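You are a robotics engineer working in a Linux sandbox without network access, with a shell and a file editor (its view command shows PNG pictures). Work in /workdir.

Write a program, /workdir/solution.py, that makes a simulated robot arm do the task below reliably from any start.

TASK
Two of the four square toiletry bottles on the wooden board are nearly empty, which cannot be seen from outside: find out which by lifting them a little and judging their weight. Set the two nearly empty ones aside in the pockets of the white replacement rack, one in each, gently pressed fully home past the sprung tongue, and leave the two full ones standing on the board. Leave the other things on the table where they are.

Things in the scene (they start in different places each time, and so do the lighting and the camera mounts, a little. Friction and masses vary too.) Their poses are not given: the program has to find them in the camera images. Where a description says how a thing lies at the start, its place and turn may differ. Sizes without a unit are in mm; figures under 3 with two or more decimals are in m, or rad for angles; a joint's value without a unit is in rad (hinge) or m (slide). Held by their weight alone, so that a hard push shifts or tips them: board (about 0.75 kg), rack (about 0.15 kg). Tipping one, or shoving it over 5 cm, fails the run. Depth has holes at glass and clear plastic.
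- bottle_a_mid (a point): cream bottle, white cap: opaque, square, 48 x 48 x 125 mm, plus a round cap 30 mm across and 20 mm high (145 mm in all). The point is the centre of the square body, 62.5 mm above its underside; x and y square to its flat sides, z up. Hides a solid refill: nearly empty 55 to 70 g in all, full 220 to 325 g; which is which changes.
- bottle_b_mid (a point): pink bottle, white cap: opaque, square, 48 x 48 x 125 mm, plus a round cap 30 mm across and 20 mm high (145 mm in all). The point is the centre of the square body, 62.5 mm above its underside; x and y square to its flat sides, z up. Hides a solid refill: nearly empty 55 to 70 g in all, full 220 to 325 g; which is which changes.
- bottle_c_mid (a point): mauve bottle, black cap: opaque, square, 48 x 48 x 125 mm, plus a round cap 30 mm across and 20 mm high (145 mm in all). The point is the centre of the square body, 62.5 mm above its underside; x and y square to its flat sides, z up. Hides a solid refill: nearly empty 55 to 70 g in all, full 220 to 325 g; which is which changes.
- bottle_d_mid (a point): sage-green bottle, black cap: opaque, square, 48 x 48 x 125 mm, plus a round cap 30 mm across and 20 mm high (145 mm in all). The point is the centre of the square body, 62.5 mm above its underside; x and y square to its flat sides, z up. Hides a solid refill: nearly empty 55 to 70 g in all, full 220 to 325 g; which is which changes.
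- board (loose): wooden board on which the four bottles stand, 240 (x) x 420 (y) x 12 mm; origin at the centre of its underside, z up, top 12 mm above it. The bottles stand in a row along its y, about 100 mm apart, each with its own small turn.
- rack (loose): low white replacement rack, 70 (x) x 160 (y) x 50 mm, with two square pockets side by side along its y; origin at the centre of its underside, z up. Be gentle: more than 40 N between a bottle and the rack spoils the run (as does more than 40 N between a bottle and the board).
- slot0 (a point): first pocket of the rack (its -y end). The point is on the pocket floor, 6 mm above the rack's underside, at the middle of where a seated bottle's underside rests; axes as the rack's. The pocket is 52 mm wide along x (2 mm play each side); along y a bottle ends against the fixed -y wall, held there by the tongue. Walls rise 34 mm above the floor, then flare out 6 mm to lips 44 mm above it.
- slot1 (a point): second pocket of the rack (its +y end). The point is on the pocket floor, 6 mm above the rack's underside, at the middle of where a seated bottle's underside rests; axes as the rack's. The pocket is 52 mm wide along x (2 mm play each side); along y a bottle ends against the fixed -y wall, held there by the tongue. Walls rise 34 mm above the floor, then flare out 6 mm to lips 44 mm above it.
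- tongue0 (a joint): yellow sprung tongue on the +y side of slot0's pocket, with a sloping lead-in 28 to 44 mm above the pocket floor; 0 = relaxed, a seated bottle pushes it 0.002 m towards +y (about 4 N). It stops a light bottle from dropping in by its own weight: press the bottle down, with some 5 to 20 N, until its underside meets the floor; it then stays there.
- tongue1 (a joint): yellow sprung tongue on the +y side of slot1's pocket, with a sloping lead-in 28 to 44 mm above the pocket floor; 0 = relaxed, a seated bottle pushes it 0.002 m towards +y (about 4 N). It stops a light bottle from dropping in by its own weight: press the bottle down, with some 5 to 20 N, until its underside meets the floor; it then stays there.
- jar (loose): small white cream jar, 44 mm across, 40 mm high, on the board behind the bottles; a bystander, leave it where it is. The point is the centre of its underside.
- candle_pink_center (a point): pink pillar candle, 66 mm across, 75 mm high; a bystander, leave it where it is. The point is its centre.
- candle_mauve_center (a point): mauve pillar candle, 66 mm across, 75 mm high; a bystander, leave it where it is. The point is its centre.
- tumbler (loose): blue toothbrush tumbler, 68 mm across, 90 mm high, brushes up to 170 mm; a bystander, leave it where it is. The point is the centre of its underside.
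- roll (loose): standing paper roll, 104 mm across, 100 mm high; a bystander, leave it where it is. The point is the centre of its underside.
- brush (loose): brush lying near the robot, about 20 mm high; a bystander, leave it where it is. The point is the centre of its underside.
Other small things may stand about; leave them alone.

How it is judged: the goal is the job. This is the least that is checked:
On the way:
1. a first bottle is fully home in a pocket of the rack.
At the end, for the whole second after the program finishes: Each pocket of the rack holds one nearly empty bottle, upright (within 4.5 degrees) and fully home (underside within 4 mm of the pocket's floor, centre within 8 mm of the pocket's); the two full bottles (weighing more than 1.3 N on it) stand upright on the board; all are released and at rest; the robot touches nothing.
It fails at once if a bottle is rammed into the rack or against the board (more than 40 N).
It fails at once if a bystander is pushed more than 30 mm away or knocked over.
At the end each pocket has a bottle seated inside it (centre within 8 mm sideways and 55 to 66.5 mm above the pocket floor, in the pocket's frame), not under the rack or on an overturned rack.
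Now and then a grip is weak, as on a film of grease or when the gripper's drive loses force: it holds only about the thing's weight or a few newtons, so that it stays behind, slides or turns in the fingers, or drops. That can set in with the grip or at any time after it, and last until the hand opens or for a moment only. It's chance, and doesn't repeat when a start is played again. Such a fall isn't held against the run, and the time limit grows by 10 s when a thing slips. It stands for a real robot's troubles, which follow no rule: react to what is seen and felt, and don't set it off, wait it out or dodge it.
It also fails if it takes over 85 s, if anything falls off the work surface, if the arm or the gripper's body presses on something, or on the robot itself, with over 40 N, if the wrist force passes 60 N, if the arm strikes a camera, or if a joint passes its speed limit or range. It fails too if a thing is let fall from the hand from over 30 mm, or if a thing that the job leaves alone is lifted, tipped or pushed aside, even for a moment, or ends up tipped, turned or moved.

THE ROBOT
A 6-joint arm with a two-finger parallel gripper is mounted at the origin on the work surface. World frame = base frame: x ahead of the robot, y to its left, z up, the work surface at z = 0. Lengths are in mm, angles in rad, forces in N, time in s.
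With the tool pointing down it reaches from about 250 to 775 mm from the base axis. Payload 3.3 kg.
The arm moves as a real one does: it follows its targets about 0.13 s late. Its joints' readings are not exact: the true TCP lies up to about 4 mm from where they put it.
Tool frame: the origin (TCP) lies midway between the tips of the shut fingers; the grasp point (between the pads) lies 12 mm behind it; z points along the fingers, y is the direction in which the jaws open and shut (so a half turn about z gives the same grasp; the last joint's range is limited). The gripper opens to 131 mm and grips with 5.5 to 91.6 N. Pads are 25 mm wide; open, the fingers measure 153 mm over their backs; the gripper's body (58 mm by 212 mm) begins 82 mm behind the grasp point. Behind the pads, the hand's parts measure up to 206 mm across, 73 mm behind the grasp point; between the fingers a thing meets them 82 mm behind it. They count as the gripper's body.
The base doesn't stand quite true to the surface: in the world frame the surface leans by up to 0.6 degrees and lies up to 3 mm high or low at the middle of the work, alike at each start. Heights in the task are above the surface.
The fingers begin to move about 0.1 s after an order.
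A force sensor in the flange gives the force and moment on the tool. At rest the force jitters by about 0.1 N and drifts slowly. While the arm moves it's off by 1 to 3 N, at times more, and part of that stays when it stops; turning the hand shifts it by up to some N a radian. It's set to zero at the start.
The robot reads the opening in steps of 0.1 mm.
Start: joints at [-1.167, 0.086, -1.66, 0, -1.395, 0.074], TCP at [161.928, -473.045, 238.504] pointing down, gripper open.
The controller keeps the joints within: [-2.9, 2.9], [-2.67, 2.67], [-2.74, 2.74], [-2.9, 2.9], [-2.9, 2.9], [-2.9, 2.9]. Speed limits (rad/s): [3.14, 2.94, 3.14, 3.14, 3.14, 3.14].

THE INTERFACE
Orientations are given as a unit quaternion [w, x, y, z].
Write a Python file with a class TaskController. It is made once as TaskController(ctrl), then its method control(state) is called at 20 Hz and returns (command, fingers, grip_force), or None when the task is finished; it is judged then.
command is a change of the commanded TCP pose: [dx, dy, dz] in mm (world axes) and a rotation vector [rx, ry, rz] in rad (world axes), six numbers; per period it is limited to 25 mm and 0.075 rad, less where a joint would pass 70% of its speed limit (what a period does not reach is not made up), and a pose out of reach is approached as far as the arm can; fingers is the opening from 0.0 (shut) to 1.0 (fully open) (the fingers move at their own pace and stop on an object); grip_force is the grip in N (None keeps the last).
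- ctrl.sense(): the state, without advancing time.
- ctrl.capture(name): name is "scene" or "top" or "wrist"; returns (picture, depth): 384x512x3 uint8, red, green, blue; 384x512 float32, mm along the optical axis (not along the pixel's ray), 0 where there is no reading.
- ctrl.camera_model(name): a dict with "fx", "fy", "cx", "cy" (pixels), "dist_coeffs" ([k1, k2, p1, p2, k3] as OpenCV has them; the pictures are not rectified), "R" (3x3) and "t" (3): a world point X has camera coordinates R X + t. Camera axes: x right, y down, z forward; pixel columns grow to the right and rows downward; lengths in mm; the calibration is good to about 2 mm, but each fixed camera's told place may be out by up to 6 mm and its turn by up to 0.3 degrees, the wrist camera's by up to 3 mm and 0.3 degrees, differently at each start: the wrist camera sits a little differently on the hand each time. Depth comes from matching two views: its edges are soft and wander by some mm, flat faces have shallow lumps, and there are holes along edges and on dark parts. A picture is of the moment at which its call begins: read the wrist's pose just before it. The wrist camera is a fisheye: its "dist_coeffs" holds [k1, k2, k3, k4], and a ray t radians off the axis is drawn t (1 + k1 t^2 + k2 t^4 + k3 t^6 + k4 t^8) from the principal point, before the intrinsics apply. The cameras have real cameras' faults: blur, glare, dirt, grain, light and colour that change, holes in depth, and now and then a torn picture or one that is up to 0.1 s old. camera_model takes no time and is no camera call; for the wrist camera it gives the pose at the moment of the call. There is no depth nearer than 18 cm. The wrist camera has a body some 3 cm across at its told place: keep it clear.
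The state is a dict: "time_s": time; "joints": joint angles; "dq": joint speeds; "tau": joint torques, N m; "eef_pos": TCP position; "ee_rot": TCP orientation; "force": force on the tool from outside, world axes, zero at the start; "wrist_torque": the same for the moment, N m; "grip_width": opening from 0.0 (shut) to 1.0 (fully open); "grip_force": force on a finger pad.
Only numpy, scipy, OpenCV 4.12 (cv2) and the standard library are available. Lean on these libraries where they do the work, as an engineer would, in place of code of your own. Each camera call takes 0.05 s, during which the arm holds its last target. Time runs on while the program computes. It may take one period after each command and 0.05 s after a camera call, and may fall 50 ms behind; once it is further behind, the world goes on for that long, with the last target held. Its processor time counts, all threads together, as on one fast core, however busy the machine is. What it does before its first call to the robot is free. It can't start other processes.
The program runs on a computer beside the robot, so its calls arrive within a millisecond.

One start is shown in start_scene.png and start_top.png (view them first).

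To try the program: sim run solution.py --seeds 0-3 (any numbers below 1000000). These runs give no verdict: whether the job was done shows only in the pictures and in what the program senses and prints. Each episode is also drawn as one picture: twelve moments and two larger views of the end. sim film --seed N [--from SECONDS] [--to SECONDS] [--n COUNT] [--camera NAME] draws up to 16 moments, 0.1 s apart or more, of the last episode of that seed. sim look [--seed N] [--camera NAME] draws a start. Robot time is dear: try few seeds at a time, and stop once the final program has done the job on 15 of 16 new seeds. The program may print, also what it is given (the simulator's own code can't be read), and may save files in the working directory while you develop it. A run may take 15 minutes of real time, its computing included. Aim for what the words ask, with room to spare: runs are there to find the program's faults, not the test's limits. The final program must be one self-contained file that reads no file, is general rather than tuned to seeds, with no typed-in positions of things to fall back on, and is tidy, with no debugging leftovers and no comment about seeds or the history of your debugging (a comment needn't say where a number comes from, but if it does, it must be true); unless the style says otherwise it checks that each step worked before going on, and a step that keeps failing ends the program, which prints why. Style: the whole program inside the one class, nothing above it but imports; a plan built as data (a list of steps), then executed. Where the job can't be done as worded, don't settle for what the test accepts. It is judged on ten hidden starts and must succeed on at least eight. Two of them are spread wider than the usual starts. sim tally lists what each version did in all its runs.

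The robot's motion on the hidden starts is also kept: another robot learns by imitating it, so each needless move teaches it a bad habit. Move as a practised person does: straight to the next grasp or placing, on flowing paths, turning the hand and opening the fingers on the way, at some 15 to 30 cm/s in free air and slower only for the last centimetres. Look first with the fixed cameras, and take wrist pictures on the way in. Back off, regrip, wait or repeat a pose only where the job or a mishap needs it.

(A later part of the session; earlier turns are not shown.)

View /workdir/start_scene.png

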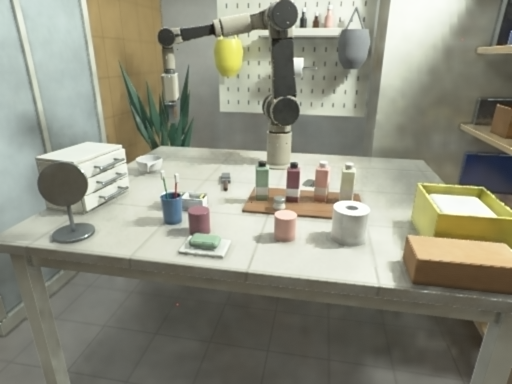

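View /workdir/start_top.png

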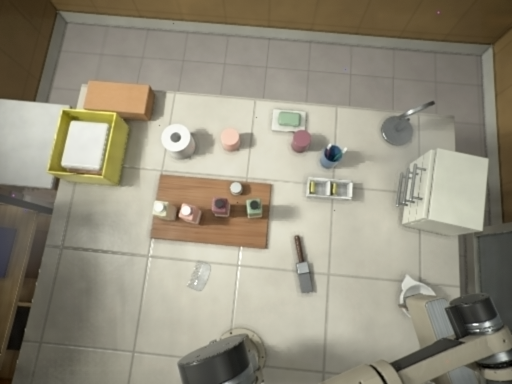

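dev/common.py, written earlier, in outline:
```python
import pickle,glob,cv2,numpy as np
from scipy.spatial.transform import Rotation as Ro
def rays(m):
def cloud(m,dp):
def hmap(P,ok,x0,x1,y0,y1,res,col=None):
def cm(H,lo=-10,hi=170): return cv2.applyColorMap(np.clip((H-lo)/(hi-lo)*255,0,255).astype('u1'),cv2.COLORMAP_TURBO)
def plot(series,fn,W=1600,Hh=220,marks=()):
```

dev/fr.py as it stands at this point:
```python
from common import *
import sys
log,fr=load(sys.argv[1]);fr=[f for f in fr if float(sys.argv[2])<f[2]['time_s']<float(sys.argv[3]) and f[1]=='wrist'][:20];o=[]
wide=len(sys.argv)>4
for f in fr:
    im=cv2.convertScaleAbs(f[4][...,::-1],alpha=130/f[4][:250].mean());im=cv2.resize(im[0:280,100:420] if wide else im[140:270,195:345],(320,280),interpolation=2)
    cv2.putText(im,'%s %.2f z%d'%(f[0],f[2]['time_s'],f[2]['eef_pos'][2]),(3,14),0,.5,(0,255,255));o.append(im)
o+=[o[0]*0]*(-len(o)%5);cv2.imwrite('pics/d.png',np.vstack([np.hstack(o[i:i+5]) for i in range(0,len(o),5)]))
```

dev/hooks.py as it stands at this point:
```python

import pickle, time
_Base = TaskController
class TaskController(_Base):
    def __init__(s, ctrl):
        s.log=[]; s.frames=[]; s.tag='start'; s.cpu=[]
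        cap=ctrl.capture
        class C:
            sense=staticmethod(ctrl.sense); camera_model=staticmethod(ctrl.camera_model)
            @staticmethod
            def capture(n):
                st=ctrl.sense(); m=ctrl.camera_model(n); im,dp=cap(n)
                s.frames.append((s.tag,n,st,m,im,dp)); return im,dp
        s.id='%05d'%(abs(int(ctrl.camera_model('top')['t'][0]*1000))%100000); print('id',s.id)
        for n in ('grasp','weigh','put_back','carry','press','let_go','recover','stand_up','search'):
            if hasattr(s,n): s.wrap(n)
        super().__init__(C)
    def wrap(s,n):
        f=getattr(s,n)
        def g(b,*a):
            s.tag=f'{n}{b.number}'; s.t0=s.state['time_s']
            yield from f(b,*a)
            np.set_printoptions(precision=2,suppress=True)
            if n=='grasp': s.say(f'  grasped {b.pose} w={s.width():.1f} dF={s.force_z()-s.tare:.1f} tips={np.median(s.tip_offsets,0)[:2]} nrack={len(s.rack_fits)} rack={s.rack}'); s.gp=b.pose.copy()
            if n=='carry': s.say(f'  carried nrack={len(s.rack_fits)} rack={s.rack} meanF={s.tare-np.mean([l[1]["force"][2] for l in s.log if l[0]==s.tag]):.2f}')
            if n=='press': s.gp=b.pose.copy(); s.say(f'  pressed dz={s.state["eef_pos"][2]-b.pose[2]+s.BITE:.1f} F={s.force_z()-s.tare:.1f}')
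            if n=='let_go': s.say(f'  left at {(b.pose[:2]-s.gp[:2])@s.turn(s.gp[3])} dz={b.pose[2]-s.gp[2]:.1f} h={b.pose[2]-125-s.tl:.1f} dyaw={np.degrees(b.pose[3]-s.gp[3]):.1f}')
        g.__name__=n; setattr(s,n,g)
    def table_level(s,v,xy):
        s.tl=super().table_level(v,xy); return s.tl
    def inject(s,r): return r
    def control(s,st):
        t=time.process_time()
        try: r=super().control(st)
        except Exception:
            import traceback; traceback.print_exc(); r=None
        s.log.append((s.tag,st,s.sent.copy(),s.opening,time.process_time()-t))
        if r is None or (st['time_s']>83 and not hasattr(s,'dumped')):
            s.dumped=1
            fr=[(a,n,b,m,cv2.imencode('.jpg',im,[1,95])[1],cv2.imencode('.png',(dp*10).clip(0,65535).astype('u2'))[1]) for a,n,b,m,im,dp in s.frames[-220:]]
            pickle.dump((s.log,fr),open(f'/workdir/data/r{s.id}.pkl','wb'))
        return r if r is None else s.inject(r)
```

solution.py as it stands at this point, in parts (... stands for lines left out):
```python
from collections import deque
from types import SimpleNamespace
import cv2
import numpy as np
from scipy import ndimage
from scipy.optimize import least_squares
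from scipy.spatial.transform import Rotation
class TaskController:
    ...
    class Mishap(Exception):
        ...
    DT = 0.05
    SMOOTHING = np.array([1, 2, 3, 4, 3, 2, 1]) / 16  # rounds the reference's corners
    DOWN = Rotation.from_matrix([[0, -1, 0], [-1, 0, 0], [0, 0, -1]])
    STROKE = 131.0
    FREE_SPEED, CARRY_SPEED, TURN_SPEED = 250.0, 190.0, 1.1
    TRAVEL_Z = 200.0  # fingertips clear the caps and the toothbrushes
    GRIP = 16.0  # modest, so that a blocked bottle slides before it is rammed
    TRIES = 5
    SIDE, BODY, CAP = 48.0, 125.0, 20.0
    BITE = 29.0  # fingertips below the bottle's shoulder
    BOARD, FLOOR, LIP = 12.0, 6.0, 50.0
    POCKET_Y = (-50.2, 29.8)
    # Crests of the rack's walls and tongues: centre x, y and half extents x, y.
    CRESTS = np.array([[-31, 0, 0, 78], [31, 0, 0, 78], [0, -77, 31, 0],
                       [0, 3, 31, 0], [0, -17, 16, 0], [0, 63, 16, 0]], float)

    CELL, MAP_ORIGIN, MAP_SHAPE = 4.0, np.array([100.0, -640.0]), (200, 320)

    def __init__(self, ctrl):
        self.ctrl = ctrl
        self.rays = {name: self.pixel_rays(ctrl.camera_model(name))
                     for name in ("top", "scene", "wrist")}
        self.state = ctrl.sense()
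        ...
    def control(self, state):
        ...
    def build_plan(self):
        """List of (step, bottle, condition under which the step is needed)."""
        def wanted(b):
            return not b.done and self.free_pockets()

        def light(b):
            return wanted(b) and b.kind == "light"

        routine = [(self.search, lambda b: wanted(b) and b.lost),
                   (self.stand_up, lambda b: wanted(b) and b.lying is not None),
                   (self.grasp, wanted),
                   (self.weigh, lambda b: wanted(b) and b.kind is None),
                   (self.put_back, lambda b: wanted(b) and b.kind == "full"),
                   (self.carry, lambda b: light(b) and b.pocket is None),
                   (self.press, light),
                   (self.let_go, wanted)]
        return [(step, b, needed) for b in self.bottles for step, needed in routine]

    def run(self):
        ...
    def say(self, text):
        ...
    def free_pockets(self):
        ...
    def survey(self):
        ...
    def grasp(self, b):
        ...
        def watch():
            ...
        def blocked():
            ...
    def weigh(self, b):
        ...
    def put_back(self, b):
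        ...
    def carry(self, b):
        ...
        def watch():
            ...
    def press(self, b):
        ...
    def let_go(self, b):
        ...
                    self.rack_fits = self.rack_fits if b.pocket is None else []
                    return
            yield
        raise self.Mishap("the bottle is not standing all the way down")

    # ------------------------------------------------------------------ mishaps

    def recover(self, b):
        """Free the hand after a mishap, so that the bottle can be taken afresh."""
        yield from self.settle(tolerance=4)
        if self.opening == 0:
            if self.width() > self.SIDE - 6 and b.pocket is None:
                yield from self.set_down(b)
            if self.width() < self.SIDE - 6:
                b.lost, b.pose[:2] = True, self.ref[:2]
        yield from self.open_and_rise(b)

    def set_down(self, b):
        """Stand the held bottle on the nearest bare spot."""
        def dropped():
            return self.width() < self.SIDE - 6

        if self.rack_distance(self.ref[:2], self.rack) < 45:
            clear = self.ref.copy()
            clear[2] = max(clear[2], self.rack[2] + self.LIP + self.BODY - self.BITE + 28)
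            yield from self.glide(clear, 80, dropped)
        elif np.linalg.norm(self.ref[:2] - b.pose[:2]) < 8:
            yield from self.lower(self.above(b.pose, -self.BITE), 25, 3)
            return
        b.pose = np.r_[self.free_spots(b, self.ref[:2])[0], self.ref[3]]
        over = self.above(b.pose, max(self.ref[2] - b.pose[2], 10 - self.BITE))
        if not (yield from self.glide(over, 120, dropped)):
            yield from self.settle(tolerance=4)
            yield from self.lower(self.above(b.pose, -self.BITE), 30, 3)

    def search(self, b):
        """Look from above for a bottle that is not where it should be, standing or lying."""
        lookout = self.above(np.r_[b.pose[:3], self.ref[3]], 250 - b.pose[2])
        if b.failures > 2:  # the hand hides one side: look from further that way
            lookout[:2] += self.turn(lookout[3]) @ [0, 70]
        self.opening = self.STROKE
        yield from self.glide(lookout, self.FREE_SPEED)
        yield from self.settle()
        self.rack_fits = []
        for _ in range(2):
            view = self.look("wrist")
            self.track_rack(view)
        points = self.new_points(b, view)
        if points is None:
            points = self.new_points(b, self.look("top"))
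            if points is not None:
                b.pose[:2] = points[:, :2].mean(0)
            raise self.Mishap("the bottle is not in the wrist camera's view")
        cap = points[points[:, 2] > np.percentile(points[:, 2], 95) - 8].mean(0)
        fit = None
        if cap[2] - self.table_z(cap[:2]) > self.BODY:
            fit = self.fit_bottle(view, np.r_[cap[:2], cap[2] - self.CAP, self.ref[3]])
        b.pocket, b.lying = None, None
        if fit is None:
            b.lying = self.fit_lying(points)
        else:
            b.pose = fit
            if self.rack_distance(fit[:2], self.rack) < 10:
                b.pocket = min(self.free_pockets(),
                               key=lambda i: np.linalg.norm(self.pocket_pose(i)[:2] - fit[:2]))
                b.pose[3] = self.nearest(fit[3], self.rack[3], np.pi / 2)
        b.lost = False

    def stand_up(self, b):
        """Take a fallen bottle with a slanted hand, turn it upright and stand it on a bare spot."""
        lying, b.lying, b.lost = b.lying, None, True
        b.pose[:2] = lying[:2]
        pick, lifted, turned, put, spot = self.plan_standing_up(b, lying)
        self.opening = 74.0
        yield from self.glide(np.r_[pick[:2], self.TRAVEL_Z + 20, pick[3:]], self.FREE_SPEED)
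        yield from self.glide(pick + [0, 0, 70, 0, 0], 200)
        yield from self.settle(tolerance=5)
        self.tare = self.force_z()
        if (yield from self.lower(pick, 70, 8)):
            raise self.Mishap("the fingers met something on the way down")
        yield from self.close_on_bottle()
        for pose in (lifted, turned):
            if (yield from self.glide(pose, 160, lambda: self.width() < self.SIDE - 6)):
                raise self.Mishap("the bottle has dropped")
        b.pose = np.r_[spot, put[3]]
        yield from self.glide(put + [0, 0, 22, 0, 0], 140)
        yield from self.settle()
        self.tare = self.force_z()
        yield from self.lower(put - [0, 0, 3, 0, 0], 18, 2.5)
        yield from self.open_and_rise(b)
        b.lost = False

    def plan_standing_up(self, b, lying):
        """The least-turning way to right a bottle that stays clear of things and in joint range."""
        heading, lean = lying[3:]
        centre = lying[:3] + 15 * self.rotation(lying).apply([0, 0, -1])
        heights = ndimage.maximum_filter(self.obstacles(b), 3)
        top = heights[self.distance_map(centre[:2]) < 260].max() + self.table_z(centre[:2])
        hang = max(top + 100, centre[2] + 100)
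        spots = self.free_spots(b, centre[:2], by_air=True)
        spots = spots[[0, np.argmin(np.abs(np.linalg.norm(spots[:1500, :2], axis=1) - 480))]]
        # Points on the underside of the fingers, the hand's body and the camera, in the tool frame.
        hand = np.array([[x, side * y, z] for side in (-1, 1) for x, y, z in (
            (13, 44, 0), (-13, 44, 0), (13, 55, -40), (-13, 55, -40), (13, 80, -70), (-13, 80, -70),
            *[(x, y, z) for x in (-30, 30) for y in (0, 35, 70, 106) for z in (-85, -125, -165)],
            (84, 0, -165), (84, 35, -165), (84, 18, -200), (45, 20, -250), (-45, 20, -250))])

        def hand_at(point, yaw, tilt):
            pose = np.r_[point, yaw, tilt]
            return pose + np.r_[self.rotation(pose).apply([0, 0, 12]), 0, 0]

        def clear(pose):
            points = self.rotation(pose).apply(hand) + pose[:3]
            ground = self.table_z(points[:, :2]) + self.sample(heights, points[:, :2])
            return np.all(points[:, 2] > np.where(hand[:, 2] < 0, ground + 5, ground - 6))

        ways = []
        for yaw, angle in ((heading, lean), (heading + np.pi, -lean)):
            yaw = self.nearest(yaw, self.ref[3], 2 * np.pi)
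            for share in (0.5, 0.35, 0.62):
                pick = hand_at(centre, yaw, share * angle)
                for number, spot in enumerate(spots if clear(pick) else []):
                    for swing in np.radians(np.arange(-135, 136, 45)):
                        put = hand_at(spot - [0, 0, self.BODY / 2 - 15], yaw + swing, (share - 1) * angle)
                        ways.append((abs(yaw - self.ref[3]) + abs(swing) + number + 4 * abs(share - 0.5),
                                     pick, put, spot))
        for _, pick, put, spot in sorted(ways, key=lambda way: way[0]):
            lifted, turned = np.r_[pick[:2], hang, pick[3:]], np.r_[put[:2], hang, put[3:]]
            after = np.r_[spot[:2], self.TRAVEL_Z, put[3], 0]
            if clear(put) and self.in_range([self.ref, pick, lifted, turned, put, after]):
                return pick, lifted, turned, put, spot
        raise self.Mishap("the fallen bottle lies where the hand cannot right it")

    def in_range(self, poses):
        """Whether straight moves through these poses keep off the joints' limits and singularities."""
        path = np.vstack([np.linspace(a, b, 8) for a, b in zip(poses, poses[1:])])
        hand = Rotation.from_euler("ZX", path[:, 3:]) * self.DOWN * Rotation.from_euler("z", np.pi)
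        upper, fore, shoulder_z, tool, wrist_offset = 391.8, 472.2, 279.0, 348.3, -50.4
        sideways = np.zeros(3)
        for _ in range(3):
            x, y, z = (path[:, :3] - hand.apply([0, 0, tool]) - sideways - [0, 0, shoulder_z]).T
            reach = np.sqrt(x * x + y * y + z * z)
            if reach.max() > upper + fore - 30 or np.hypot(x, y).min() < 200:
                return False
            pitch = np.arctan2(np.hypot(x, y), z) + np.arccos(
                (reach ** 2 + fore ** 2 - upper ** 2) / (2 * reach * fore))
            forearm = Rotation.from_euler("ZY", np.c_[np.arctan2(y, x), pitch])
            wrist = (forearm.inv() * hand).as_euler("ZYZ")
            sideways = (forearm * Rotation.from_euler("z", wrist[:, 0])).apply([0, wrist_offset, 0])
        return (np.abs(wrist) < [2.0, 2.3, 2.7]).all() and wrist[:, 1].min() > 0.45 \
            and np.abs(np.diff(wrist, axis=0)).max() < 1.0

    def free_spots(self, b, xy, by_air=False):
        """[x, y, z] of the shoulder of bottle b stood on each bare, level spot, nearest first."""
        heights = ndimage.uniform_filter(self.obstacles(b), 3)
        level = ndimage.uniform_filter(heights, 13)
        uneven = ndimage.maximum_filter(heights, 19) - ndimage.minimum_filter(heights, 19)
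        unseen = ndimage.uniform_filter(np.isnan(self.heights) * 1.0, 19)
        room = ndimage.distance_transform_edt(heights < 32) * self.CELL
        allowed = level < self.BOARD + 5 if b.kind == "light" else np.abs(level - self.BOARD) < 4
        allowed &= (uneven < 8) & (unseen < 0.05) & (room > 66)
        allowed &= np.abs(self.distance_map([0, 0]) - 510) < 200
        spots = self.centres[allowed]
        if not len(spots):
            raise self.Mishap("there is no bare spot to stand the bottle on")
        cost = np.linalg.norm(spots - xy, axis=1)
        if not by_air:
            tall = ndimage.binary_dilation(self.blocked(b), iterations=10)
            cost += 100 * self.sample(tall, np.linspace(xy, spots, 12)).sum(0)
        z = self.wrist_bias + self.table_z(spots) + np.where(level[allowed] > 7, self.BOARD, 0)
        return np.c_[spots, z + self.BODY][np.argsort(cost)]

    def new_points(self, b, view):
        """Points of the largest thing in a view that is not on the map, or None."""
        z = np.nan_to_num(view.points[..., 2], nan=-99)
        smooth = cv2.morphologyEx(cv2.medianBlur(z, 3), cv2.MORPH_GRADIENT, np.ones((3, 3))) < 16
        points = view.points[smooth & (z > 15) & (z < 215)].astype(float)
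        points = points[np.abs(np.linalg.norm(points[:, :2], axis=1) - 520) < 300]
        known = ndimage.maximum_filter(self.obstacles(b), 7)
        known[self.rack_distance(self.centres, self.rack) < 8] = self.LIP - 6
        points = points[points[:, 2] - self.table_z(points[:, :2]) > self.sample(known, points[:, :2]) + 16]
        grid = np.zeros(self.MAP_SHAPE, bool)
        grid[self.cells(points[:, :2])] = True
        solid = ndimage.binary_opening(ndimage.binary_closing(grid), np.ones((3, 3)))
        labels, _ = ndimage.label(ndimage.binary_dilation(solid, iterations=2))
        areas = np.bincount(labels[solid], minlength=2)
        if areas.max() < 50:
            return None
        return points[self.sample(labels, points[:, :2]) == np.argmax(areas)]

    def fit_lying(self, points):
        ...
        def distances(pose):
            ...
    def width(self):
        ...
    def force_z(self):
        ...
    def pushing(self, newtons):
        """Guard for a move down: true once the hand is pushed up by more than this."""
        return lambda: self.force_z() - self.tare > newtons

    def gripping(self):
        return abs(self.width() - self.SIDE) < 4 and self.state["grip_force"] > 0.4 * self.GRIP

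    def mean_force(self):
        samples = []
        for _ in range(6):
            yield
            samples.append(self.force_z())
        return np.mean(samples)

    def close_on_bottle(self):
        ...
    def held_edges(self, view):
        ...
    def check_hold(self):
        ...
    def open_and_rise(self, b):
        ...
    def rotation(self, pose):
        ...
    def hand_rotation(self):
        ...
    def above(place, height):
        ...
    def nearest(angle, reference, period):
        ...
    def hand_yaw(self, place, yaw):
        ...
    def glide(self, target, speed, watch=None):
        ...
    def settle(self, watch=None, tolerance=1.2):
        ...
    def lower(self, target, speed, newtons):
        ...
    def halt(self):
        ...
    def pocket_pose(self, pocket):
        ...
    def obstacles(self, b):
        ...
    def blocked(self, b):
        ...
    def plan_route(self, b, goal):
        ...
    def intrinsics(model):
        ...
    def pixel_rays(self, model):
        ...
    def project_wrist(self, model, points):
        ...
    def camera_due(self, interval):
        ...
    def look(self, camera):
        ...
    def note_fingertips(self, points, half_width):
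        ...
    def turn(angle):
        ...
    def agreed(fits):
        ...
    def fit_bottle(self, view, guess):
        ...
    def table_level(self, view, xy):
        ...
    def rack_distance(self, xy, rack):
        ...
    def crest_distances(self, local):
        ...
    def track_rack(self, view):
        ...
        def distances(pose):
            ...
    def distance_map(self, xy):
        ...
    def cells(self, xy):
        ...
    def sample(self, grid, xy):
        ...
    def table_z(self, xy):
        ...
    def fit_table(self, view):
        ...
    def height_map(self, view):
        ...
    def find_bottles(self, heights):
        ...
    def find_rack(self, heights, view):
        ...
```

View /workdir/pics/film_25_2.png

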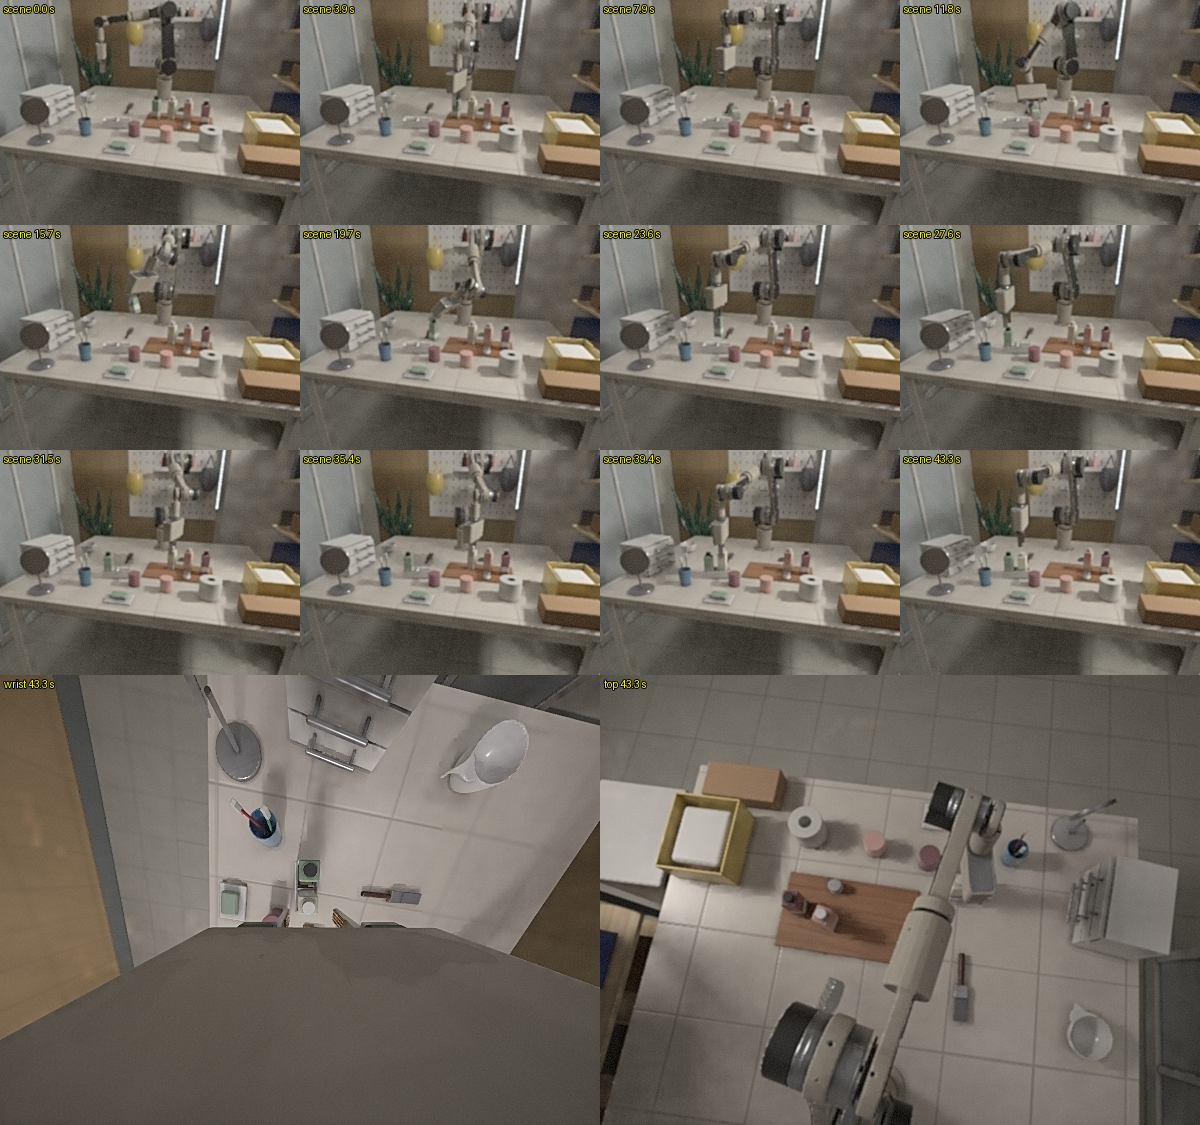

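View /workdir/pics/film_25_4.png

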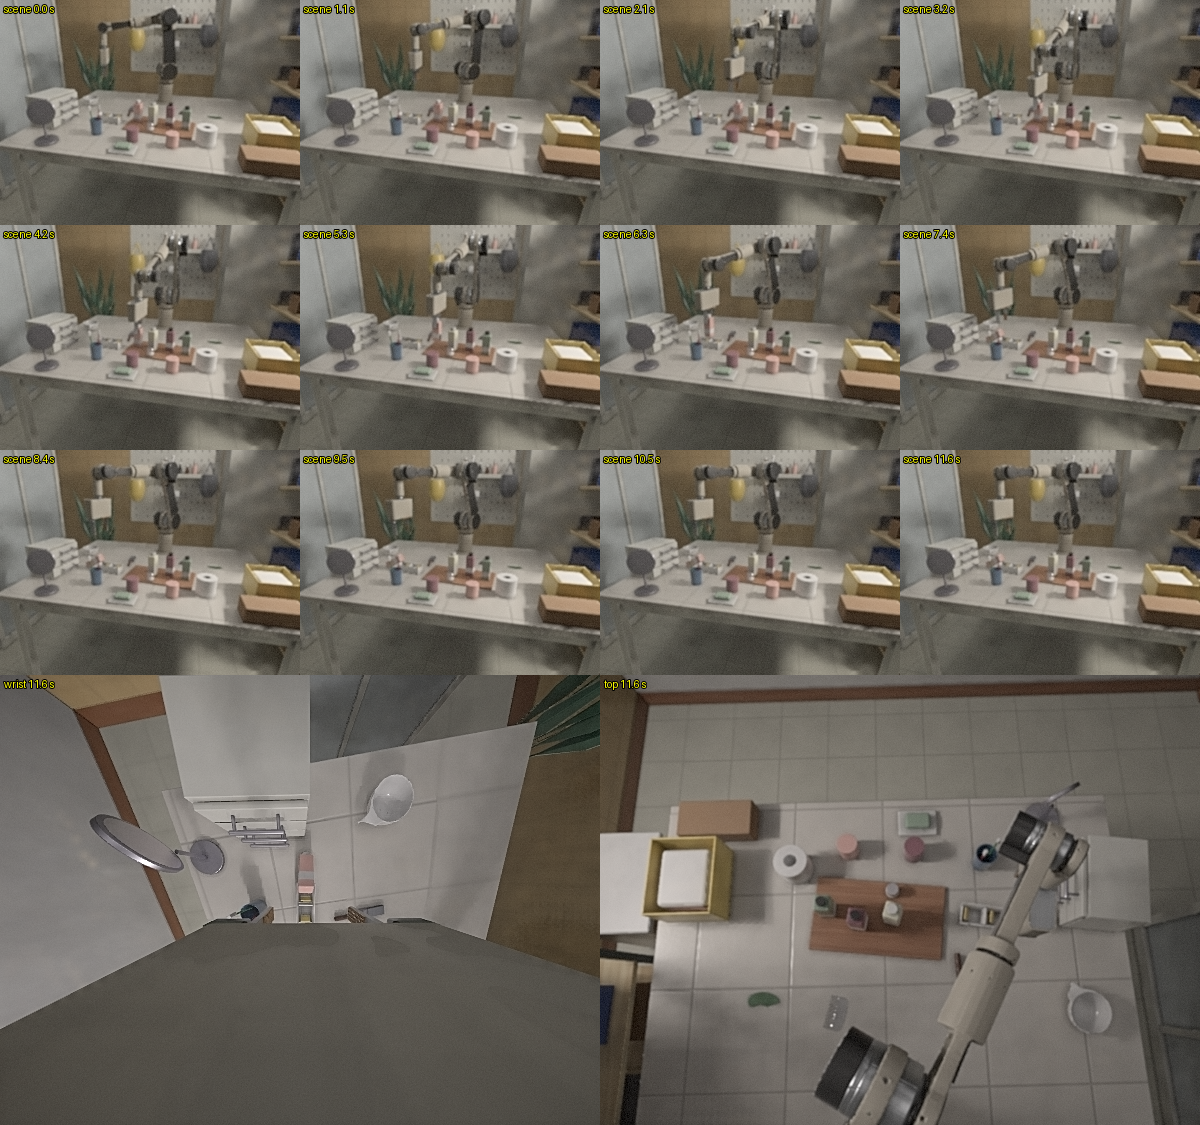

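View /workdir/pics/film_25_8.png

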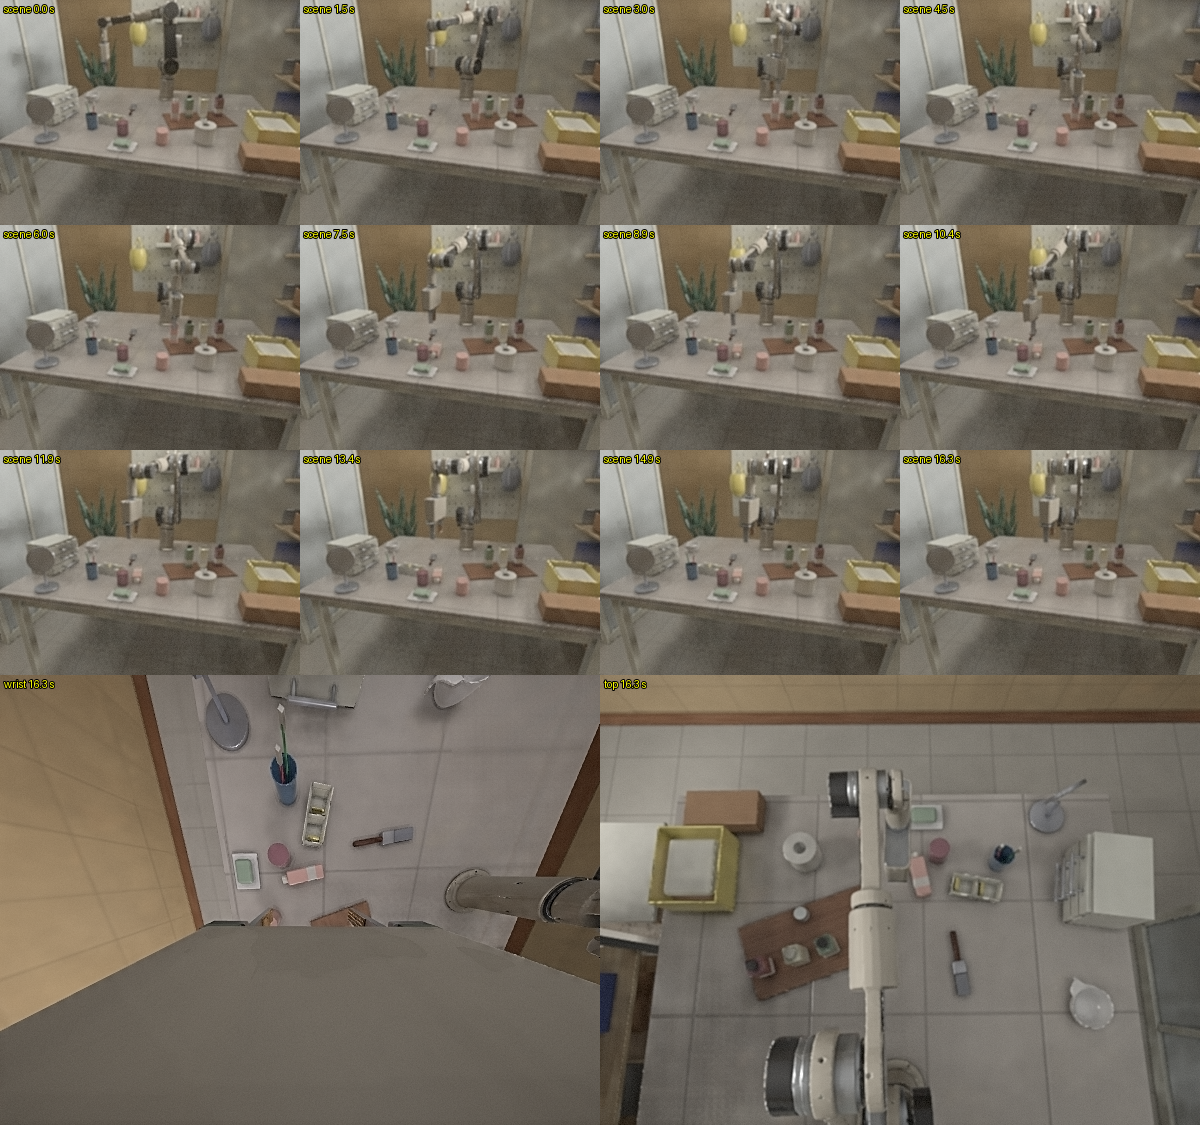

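```bash
cd /workdir; python3 - <<'E'
s=open('solution.py').read()
def rep(a,b):
    global s
    assert s.count(a)==1,(s.count(a),a); s=s.replace(a,b)
def between(a,b,new):
    global s
    i=s.index(a);j=s.index(b,i); s=s[:i]+new+s[j:]
rep('''        routine = [(self.search, lambda b: wanted(b) and b.lost),
                   (self.stand_up, lambda b: wanted(b) and b.lying is not None),
''','''        def fallen(b):
            return wanted(b) and b.lying is not None

        routine = [(self.search, lambda b: wanted(b) and b.lost),
                   (self.lay_in_the_open, lambda b: fallen(b) and not self.way_to_stand(b, b.lying)),
                   (self.search, lambda b: wanted(b) and b.lost),
                   (self.stand_up, fallen),
''')
between("    def recover(","    def search(",'''    def recover(self, b):
        """Free the hand after a mishap, so that the bottle can be taken afresh."""
        yield from self.settle(tolerance=4)
        if self.opening == 0:
            if not self.dropped() and b.pocket is None and not b.lost:
                yield from self.set_down(b)
            if self.width() < self.SIDE - 6:
                b.lost, b.pose[:2] = True, self.ref[:2]
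        yield from self.open_and_rise(b)

    def set_down(self, b):
        """Stand the held bottle on the nearest bare spot."""
        if self.rack_distance(self.ref[:2], self.rack) < 45:
            sag = 0 if self.width() > self.SIDE - 6 else self.BITE  # it hangs by its cap
            clear = self.ref.copy()
            clear[2] = max(clear[2], self.rack[2] + self.LIP + self.BODY - self.BITE + 28 + sag)
            yield from self.glide(clear, 80, self.dropped)
        elif np.linalg.norm(self.ref[:2] - b.pose[:2]) < 8:
            yield from self.lower(self.above(b.pose, -self.BITE), 25, 3)
            return
        b.pose = np.r_[self.bare_spots(b, self.ref[:2], 36, low_route=True)[0], self.ref[3]]
        b.pose[2] += self.BODY
        over = self.above(b.pose, max(self.ref[2] - b.pose[2], 10 - self.BITE))
        if not (self.dropped() or (yield from self.glide(over, 120, self.dropped))):
            yield from self.settle(tolerance=4)
            yield from self.lower(self.above(b.pose, -self.BITE), 30, 3)

''')
between("    def stand_up(","    def in_range(",'''    def stand_up(self, b):
        """Take a fallen bottle with a slanted hand, turn it upright and stand it on a bare spot."""
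        yield from self.move_fallen(b, self.way_to_stand(b, b.lying))
        b.lost = False

    def lay_in_the_open(self, b):
        """Move a fallen bottle that the slanted hand cannot get at to where it can."""
        yield from self.move_fallen(b, self.way_to_lay(b, b.lying))

    def move_fallen(self, b, way):
        """Pick a fallen bottle up and put it down again by a way of four hand poses."""
        b.pose[:2], b.lying, b.lost = b.lying[:2], None, True
        if not way:
            raise self.Mishap("the fallen bottle lies where the hand cannot get at it")
        pick, lifted, turned, put = way
        self.opening = 70.0
        yield from self.glide(np.r_[pick[:2], self.TRAVEL_Z + 20, pick[3:]], self.FREE_SPEED)
        yield from self.glide(pick + [0, 0, 70, 0, 0], 200)
        yield from self.settle(tolerance=5)
        self.tare = self.force_z()
        if (yield from self.lower(pick, 70, 8)):
            raise self.Mishap("the fingers met something on the way down")
        yield from self.close_on_bottle()
        for pose in (lifted, turned, put + [0, 0, 22, 0, 0]):
            if (yield from self.glide(pose, 170, self.dropped)):
                raise self.Mishap("the bottle has dropped")
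        yield from self.settle()
        self.tare = self.force_z()
        yield from self.lower(put - [0, 0, 3, 0, 0], 18, 2.5)
        held = put[:3] - self.rotation(put).apply([0, 0, 12])
        b.pose = np.r_[held[:2], held[2] + self.BODY / 2 - self.OFF_CENTRE, put[3]]
        yield from self.open_and_rise(b)

    def hand_at(self, point, yaw, tilt):
        """The hand pose that has a point between its pads."""
        pose = np.r_[point, yaw, tilt]
        return pose + np.r_[self.rotation(pose).apply([0, 0, 12]), 0, 0]

    def fits(self, pose, heights):
        """Whether the hand at a pose stays above a height map."""
        points = self.rotation(pose).apply(self.HAND) + pose[:3]
        ground = self.table_z(points[:, :2]) + self.sample(heights, points[:, :2])
        return np.all(points[:, 2] > ground + np.where(self.HAND[:, 2] < 0, 6, -3))

    def picks(self, lying, heights, slants):
        """(hand pose, the bottle's lean) for each clear grasp with a share of that lean as tilt."""
        point = lying[:3] + self.rotation(lying).apply([0, 0, -self.OFF_CENTRE])
        for yaw, lean in ((lying[3], lying[4]), (lying[3] + np.pi, -lying[4])):
            yaw = self.nearest(yaw, self.ref[3], 2 * np.pi)
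            for slant in slants:
                pick = self.hand_at(point, yaw, slant * lean)
                if self.fits(pick, heights) and self.in_range([pick, pick + [0, 0, 150, 0, 0]]):
                    yield pick, lean

    def best_way(self, options, heights):
        """Of (pick, put) pairs, the least laborious that is clear and within the joints' range."""
        def labour(option):
            pick, put = option
            return (abs(pick[3] - self.ref[3]) + abs(put[3] - pick[3]) + 2 * put[4] ** 2
                    + 2 * pick[4] ** 2 + np.linalg.norm(put[:2] - pick[:2]) / 120)

        for pick, put in sorted(options, key=labour):
            if self.fits(put, heights):
                near = np.minimum(self.distance_map(pick[:2]), self.distance_map(put[:2])) < 200
                hang = max(heights[near].max() + 105, pick[2] + 100)
                way = [pick, np.r_[pick[:2], hang, pick[3:]], np.r_[put[:2], hang, put[3:]], put]
                if self.in_range([self.ref, *way, np.r_[put[:2], self.TRAVEL_Z, put[3], 0]]):
                    return way
        return None

    def way_to_stand(self, b, lying):
        heights = ndimage.maximum_filter(self.obstacles(b), 3)
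        rise = [0, 0, self.BODY / 2 + self.OFF_CENTRE]
        spots = self.bare_spots(b, lying[:2], 40)
        return self.best_way([(pick, self.hand_at(spot + rise, pick[3] + swing, pick[4] - lean))
                              for pick, lean in self.picks(lying, heights, (0.33, 0.5, 0.62))
                              for spot in spots for swing in self.SWINGS], heights)

    def way_to_lay(self, b, lying):
        heights = ndimage.maximum_filter(self.obstacles(b), 3)
        options = []
        spots = self.bare_spots(b, lying[:2], 60) + [0, 0, self.SIDE / 2]
        for pick, lean in self.picks(lying, heights, (0.0, -0.15, 0.15)):
            flat = np.copysign(np.pi / 2, lean)
            for spot in spots:
                for yaw in pick[3] + self.SWINGS:
                    laid = np.r_[spot, yaw, flat]
                    axis = self.rotation(laid).apply([0, 0, -1])
                    under = self.sample(heights, np.linspace(spot - 75 * axis, spot + 95 * axis, 18)[:, :2])
                    if np.ptp(under) < 7 and any(True for _ in self.picks(laid, heights, (0.5,))):
                        put = self.hand_at(spot + self.OFF_CENTRE * axis, yaw, pick[4] + flat - lean)
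                        options.append((pick, put))
            if options:
                break
        return self.best_way(options, heights)

''')
between("    def free_spots(","    def new_points(",'''    def bare_spots(self, b, xy, radius, low_route=False):
        """[x, y, z] of a few bare, level spots for bottle b, apart from each other, nearest first."""
        size = 2 * int(radius / self.CELL) + 1
        heights = ndimage.uniform_filter(self.obstacles(b), 3)
        level = ndimage.uniform_filter(heights, size)
        uneven = ndimage.maximum_filter(heights, size) - ndimage.minimum_filter(heights, size)
        unseen = ndimage.uniform_filter(np.isnan(self.heights) * 1.0, size)
        room = ndimage.distance_transform_edt(heights < 32) * self.CELL
        allowed = level < self.BOARD + 5 if b.kind == "light" else np.abs(level - self.BOARD) < 4
        allowed &= (uneven < 8) & (unseen < 0.05) & (room > radius + 30)
        allowed &= np.abs(self.distance_map([0, 0]) - 510) < 190
        spots = self.centres[allowed]
        if not len(spots):
            raise self.Mishap("there is no bare spot to put the bottle on")
        cost = np.linalg.norm(spots - xy, axis=1)
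        if low_route:
            tall = ndimage.binary_dilation(self.blocked(b), iterations=10)
            cost += 100 * self.sample(tall, np.linspace(xy, spots, 12)).sum(0)
        z = self.wrist_bias + self.table_z(spots) + np.where(level[allowed] > 7, self.BOARD, 0)
        spots, chosen = np.c_[spots, z][np.argsort(cost)], []
        while len(spots) and len(chosen) < 6:
            chosen.append(spots[0])
            spots = spots[np.linalg.norm(spots - spots[0], axis=1) > 90]
        return np.array(chosen)

''')
rep('''    def mean_force(''','''    def dropped(self):
        return self.width() < 20

    def mean_force(''')
rep('''    CELL, MAP_ORIGIN''','''    OFF_CENTRE = 15.0  # a fallen bottle is gripped this far from its middle, towards the cap
    SWINGS = np.radians(np.arange(-180, 181, 45))
    # Points on the outside of the fingers, the hand's body, the camera and the wrist (tool frame).
    HAND = np.array([[x, side * y, z] for side in (-1, 1) for x, y, z in (
        (13, 42, 0), (-13, 42, 0), (13, 55, -40), (-13, 55, -40), (13, 80, -70), (-13, 80, -70),
        *[(x, y, z) for x in (-30, 30) for y in (0, 35, 70, 106) for z in (-85, -125, -165)],
        (84, 0, -165), (84, 35, -165), (84, 18, -200),
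        *[(x, y, z) for x in (-55, 55) for y in (0, 50) for z in (-240, -300, -360)])])

    CELL, MAP_ORIGIN''')
open('solution.py','w').write(s)
E
sed -i "s/'stand_up','search')/'stand_up','search','lay_in_the_open')/" dev/hooks.py
cat > dev/t9.py <<'E'
import sys,time;sys.path.insert(0,'.')
from common import *
from solution import TaskController as T
for i in ('14601','12912','69366'):
    log,fr=load(i)
    class C:
        f=fr[0]
        def sense(s):return s.f[2]
        def camera_model(s,n):return next(f for f in [s.f]+fr+[(0,'scene',0,fr[0][3])] if f[1]==n)[3]
        def capture(s,n):return next(f for f in [s.f]+fr if f[1]==n)[4:]
    k=C();c=T(k);list(c.survey());b=c.bottles[0];b.kind='light'
    k.f=[f for f in fr if f[0][:6]=='search'][1];v=c.look('wrist');c.ref=next(l[2] for l in log if l[1]['time_s']>=k.f[2]['time_s'])
    ly=c.fit_lying(c.new_points(b,v));print(i,ly,c.ref)
    for fn in (c.way_to_stand,c.way_to_lay):
        t=time.process_time();w=fn(b,ly);print(fn.__name__,round(time.process_time()-t,2),w and np.array(w))
E
python3 dev/t9.py; python3 dev/fr.py 34085 4.2 9.9
```

View /workdir/pics/d.png

```text
14601 [ 511.13 -411.05   54.96   -0.16    2.17] [ 518.39 -354.7   250.     -0.15    0.  ]
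way_to_stand 0.03 None
way_to_lay 0.1 [[ 509.12 -423.3    34.54   -0.16    0.  ]
 [ 509.12 -423.3   298.86   -0.16    0.  ]
 [ 388.47 -397.45  298.86   -0.16   -0.6 ]
 [ 388.47 -397.45    4.49   -0.16   -0.6 ]]
12912 [637.64 -91.7   26.63  -1.38   1.58] [ 554.64 -134.33  250.     -0.04    0.  ]
way_to_stand 0.03 None
way_to_lay 0.15 [[622.91 -94.5   14.51   1.76   0.  ]
 [622.91 -94.5  184.85   1.76   0.  ]
 [607.51 -96.48 184.85   2.54   0.01]
 [607.51 -96.48  17.38   2.54   0.01]]
69366 [ 439.57 -141.64   26.64   -1.11    1.57] [ 559.08 -151.69  248.5    -0.04    0.04]
way_to_stand 0.09 [[ 433.74 -144.51   18.11   -1.11    0.79]
 [ 433.74 -144.51  150.41   -1.11    0.79]
 [ 496.37 -207.76  150.41   -1.11   -0.79]
 [ 496.37 -207.76   68.75   -1.11   -0.79]]
way_to_lay 0.1 [[ 426.12 -148.27   14.57   -1.11    0.  ]
 [ 426.12 -148.27  150.41   -1.11    0.  ]
 [ 426.5  -138.66  150.41   -1.11   -0.  ]
 [ 426.5  -138.66   12.3    -1.11   -0.  ]]
```

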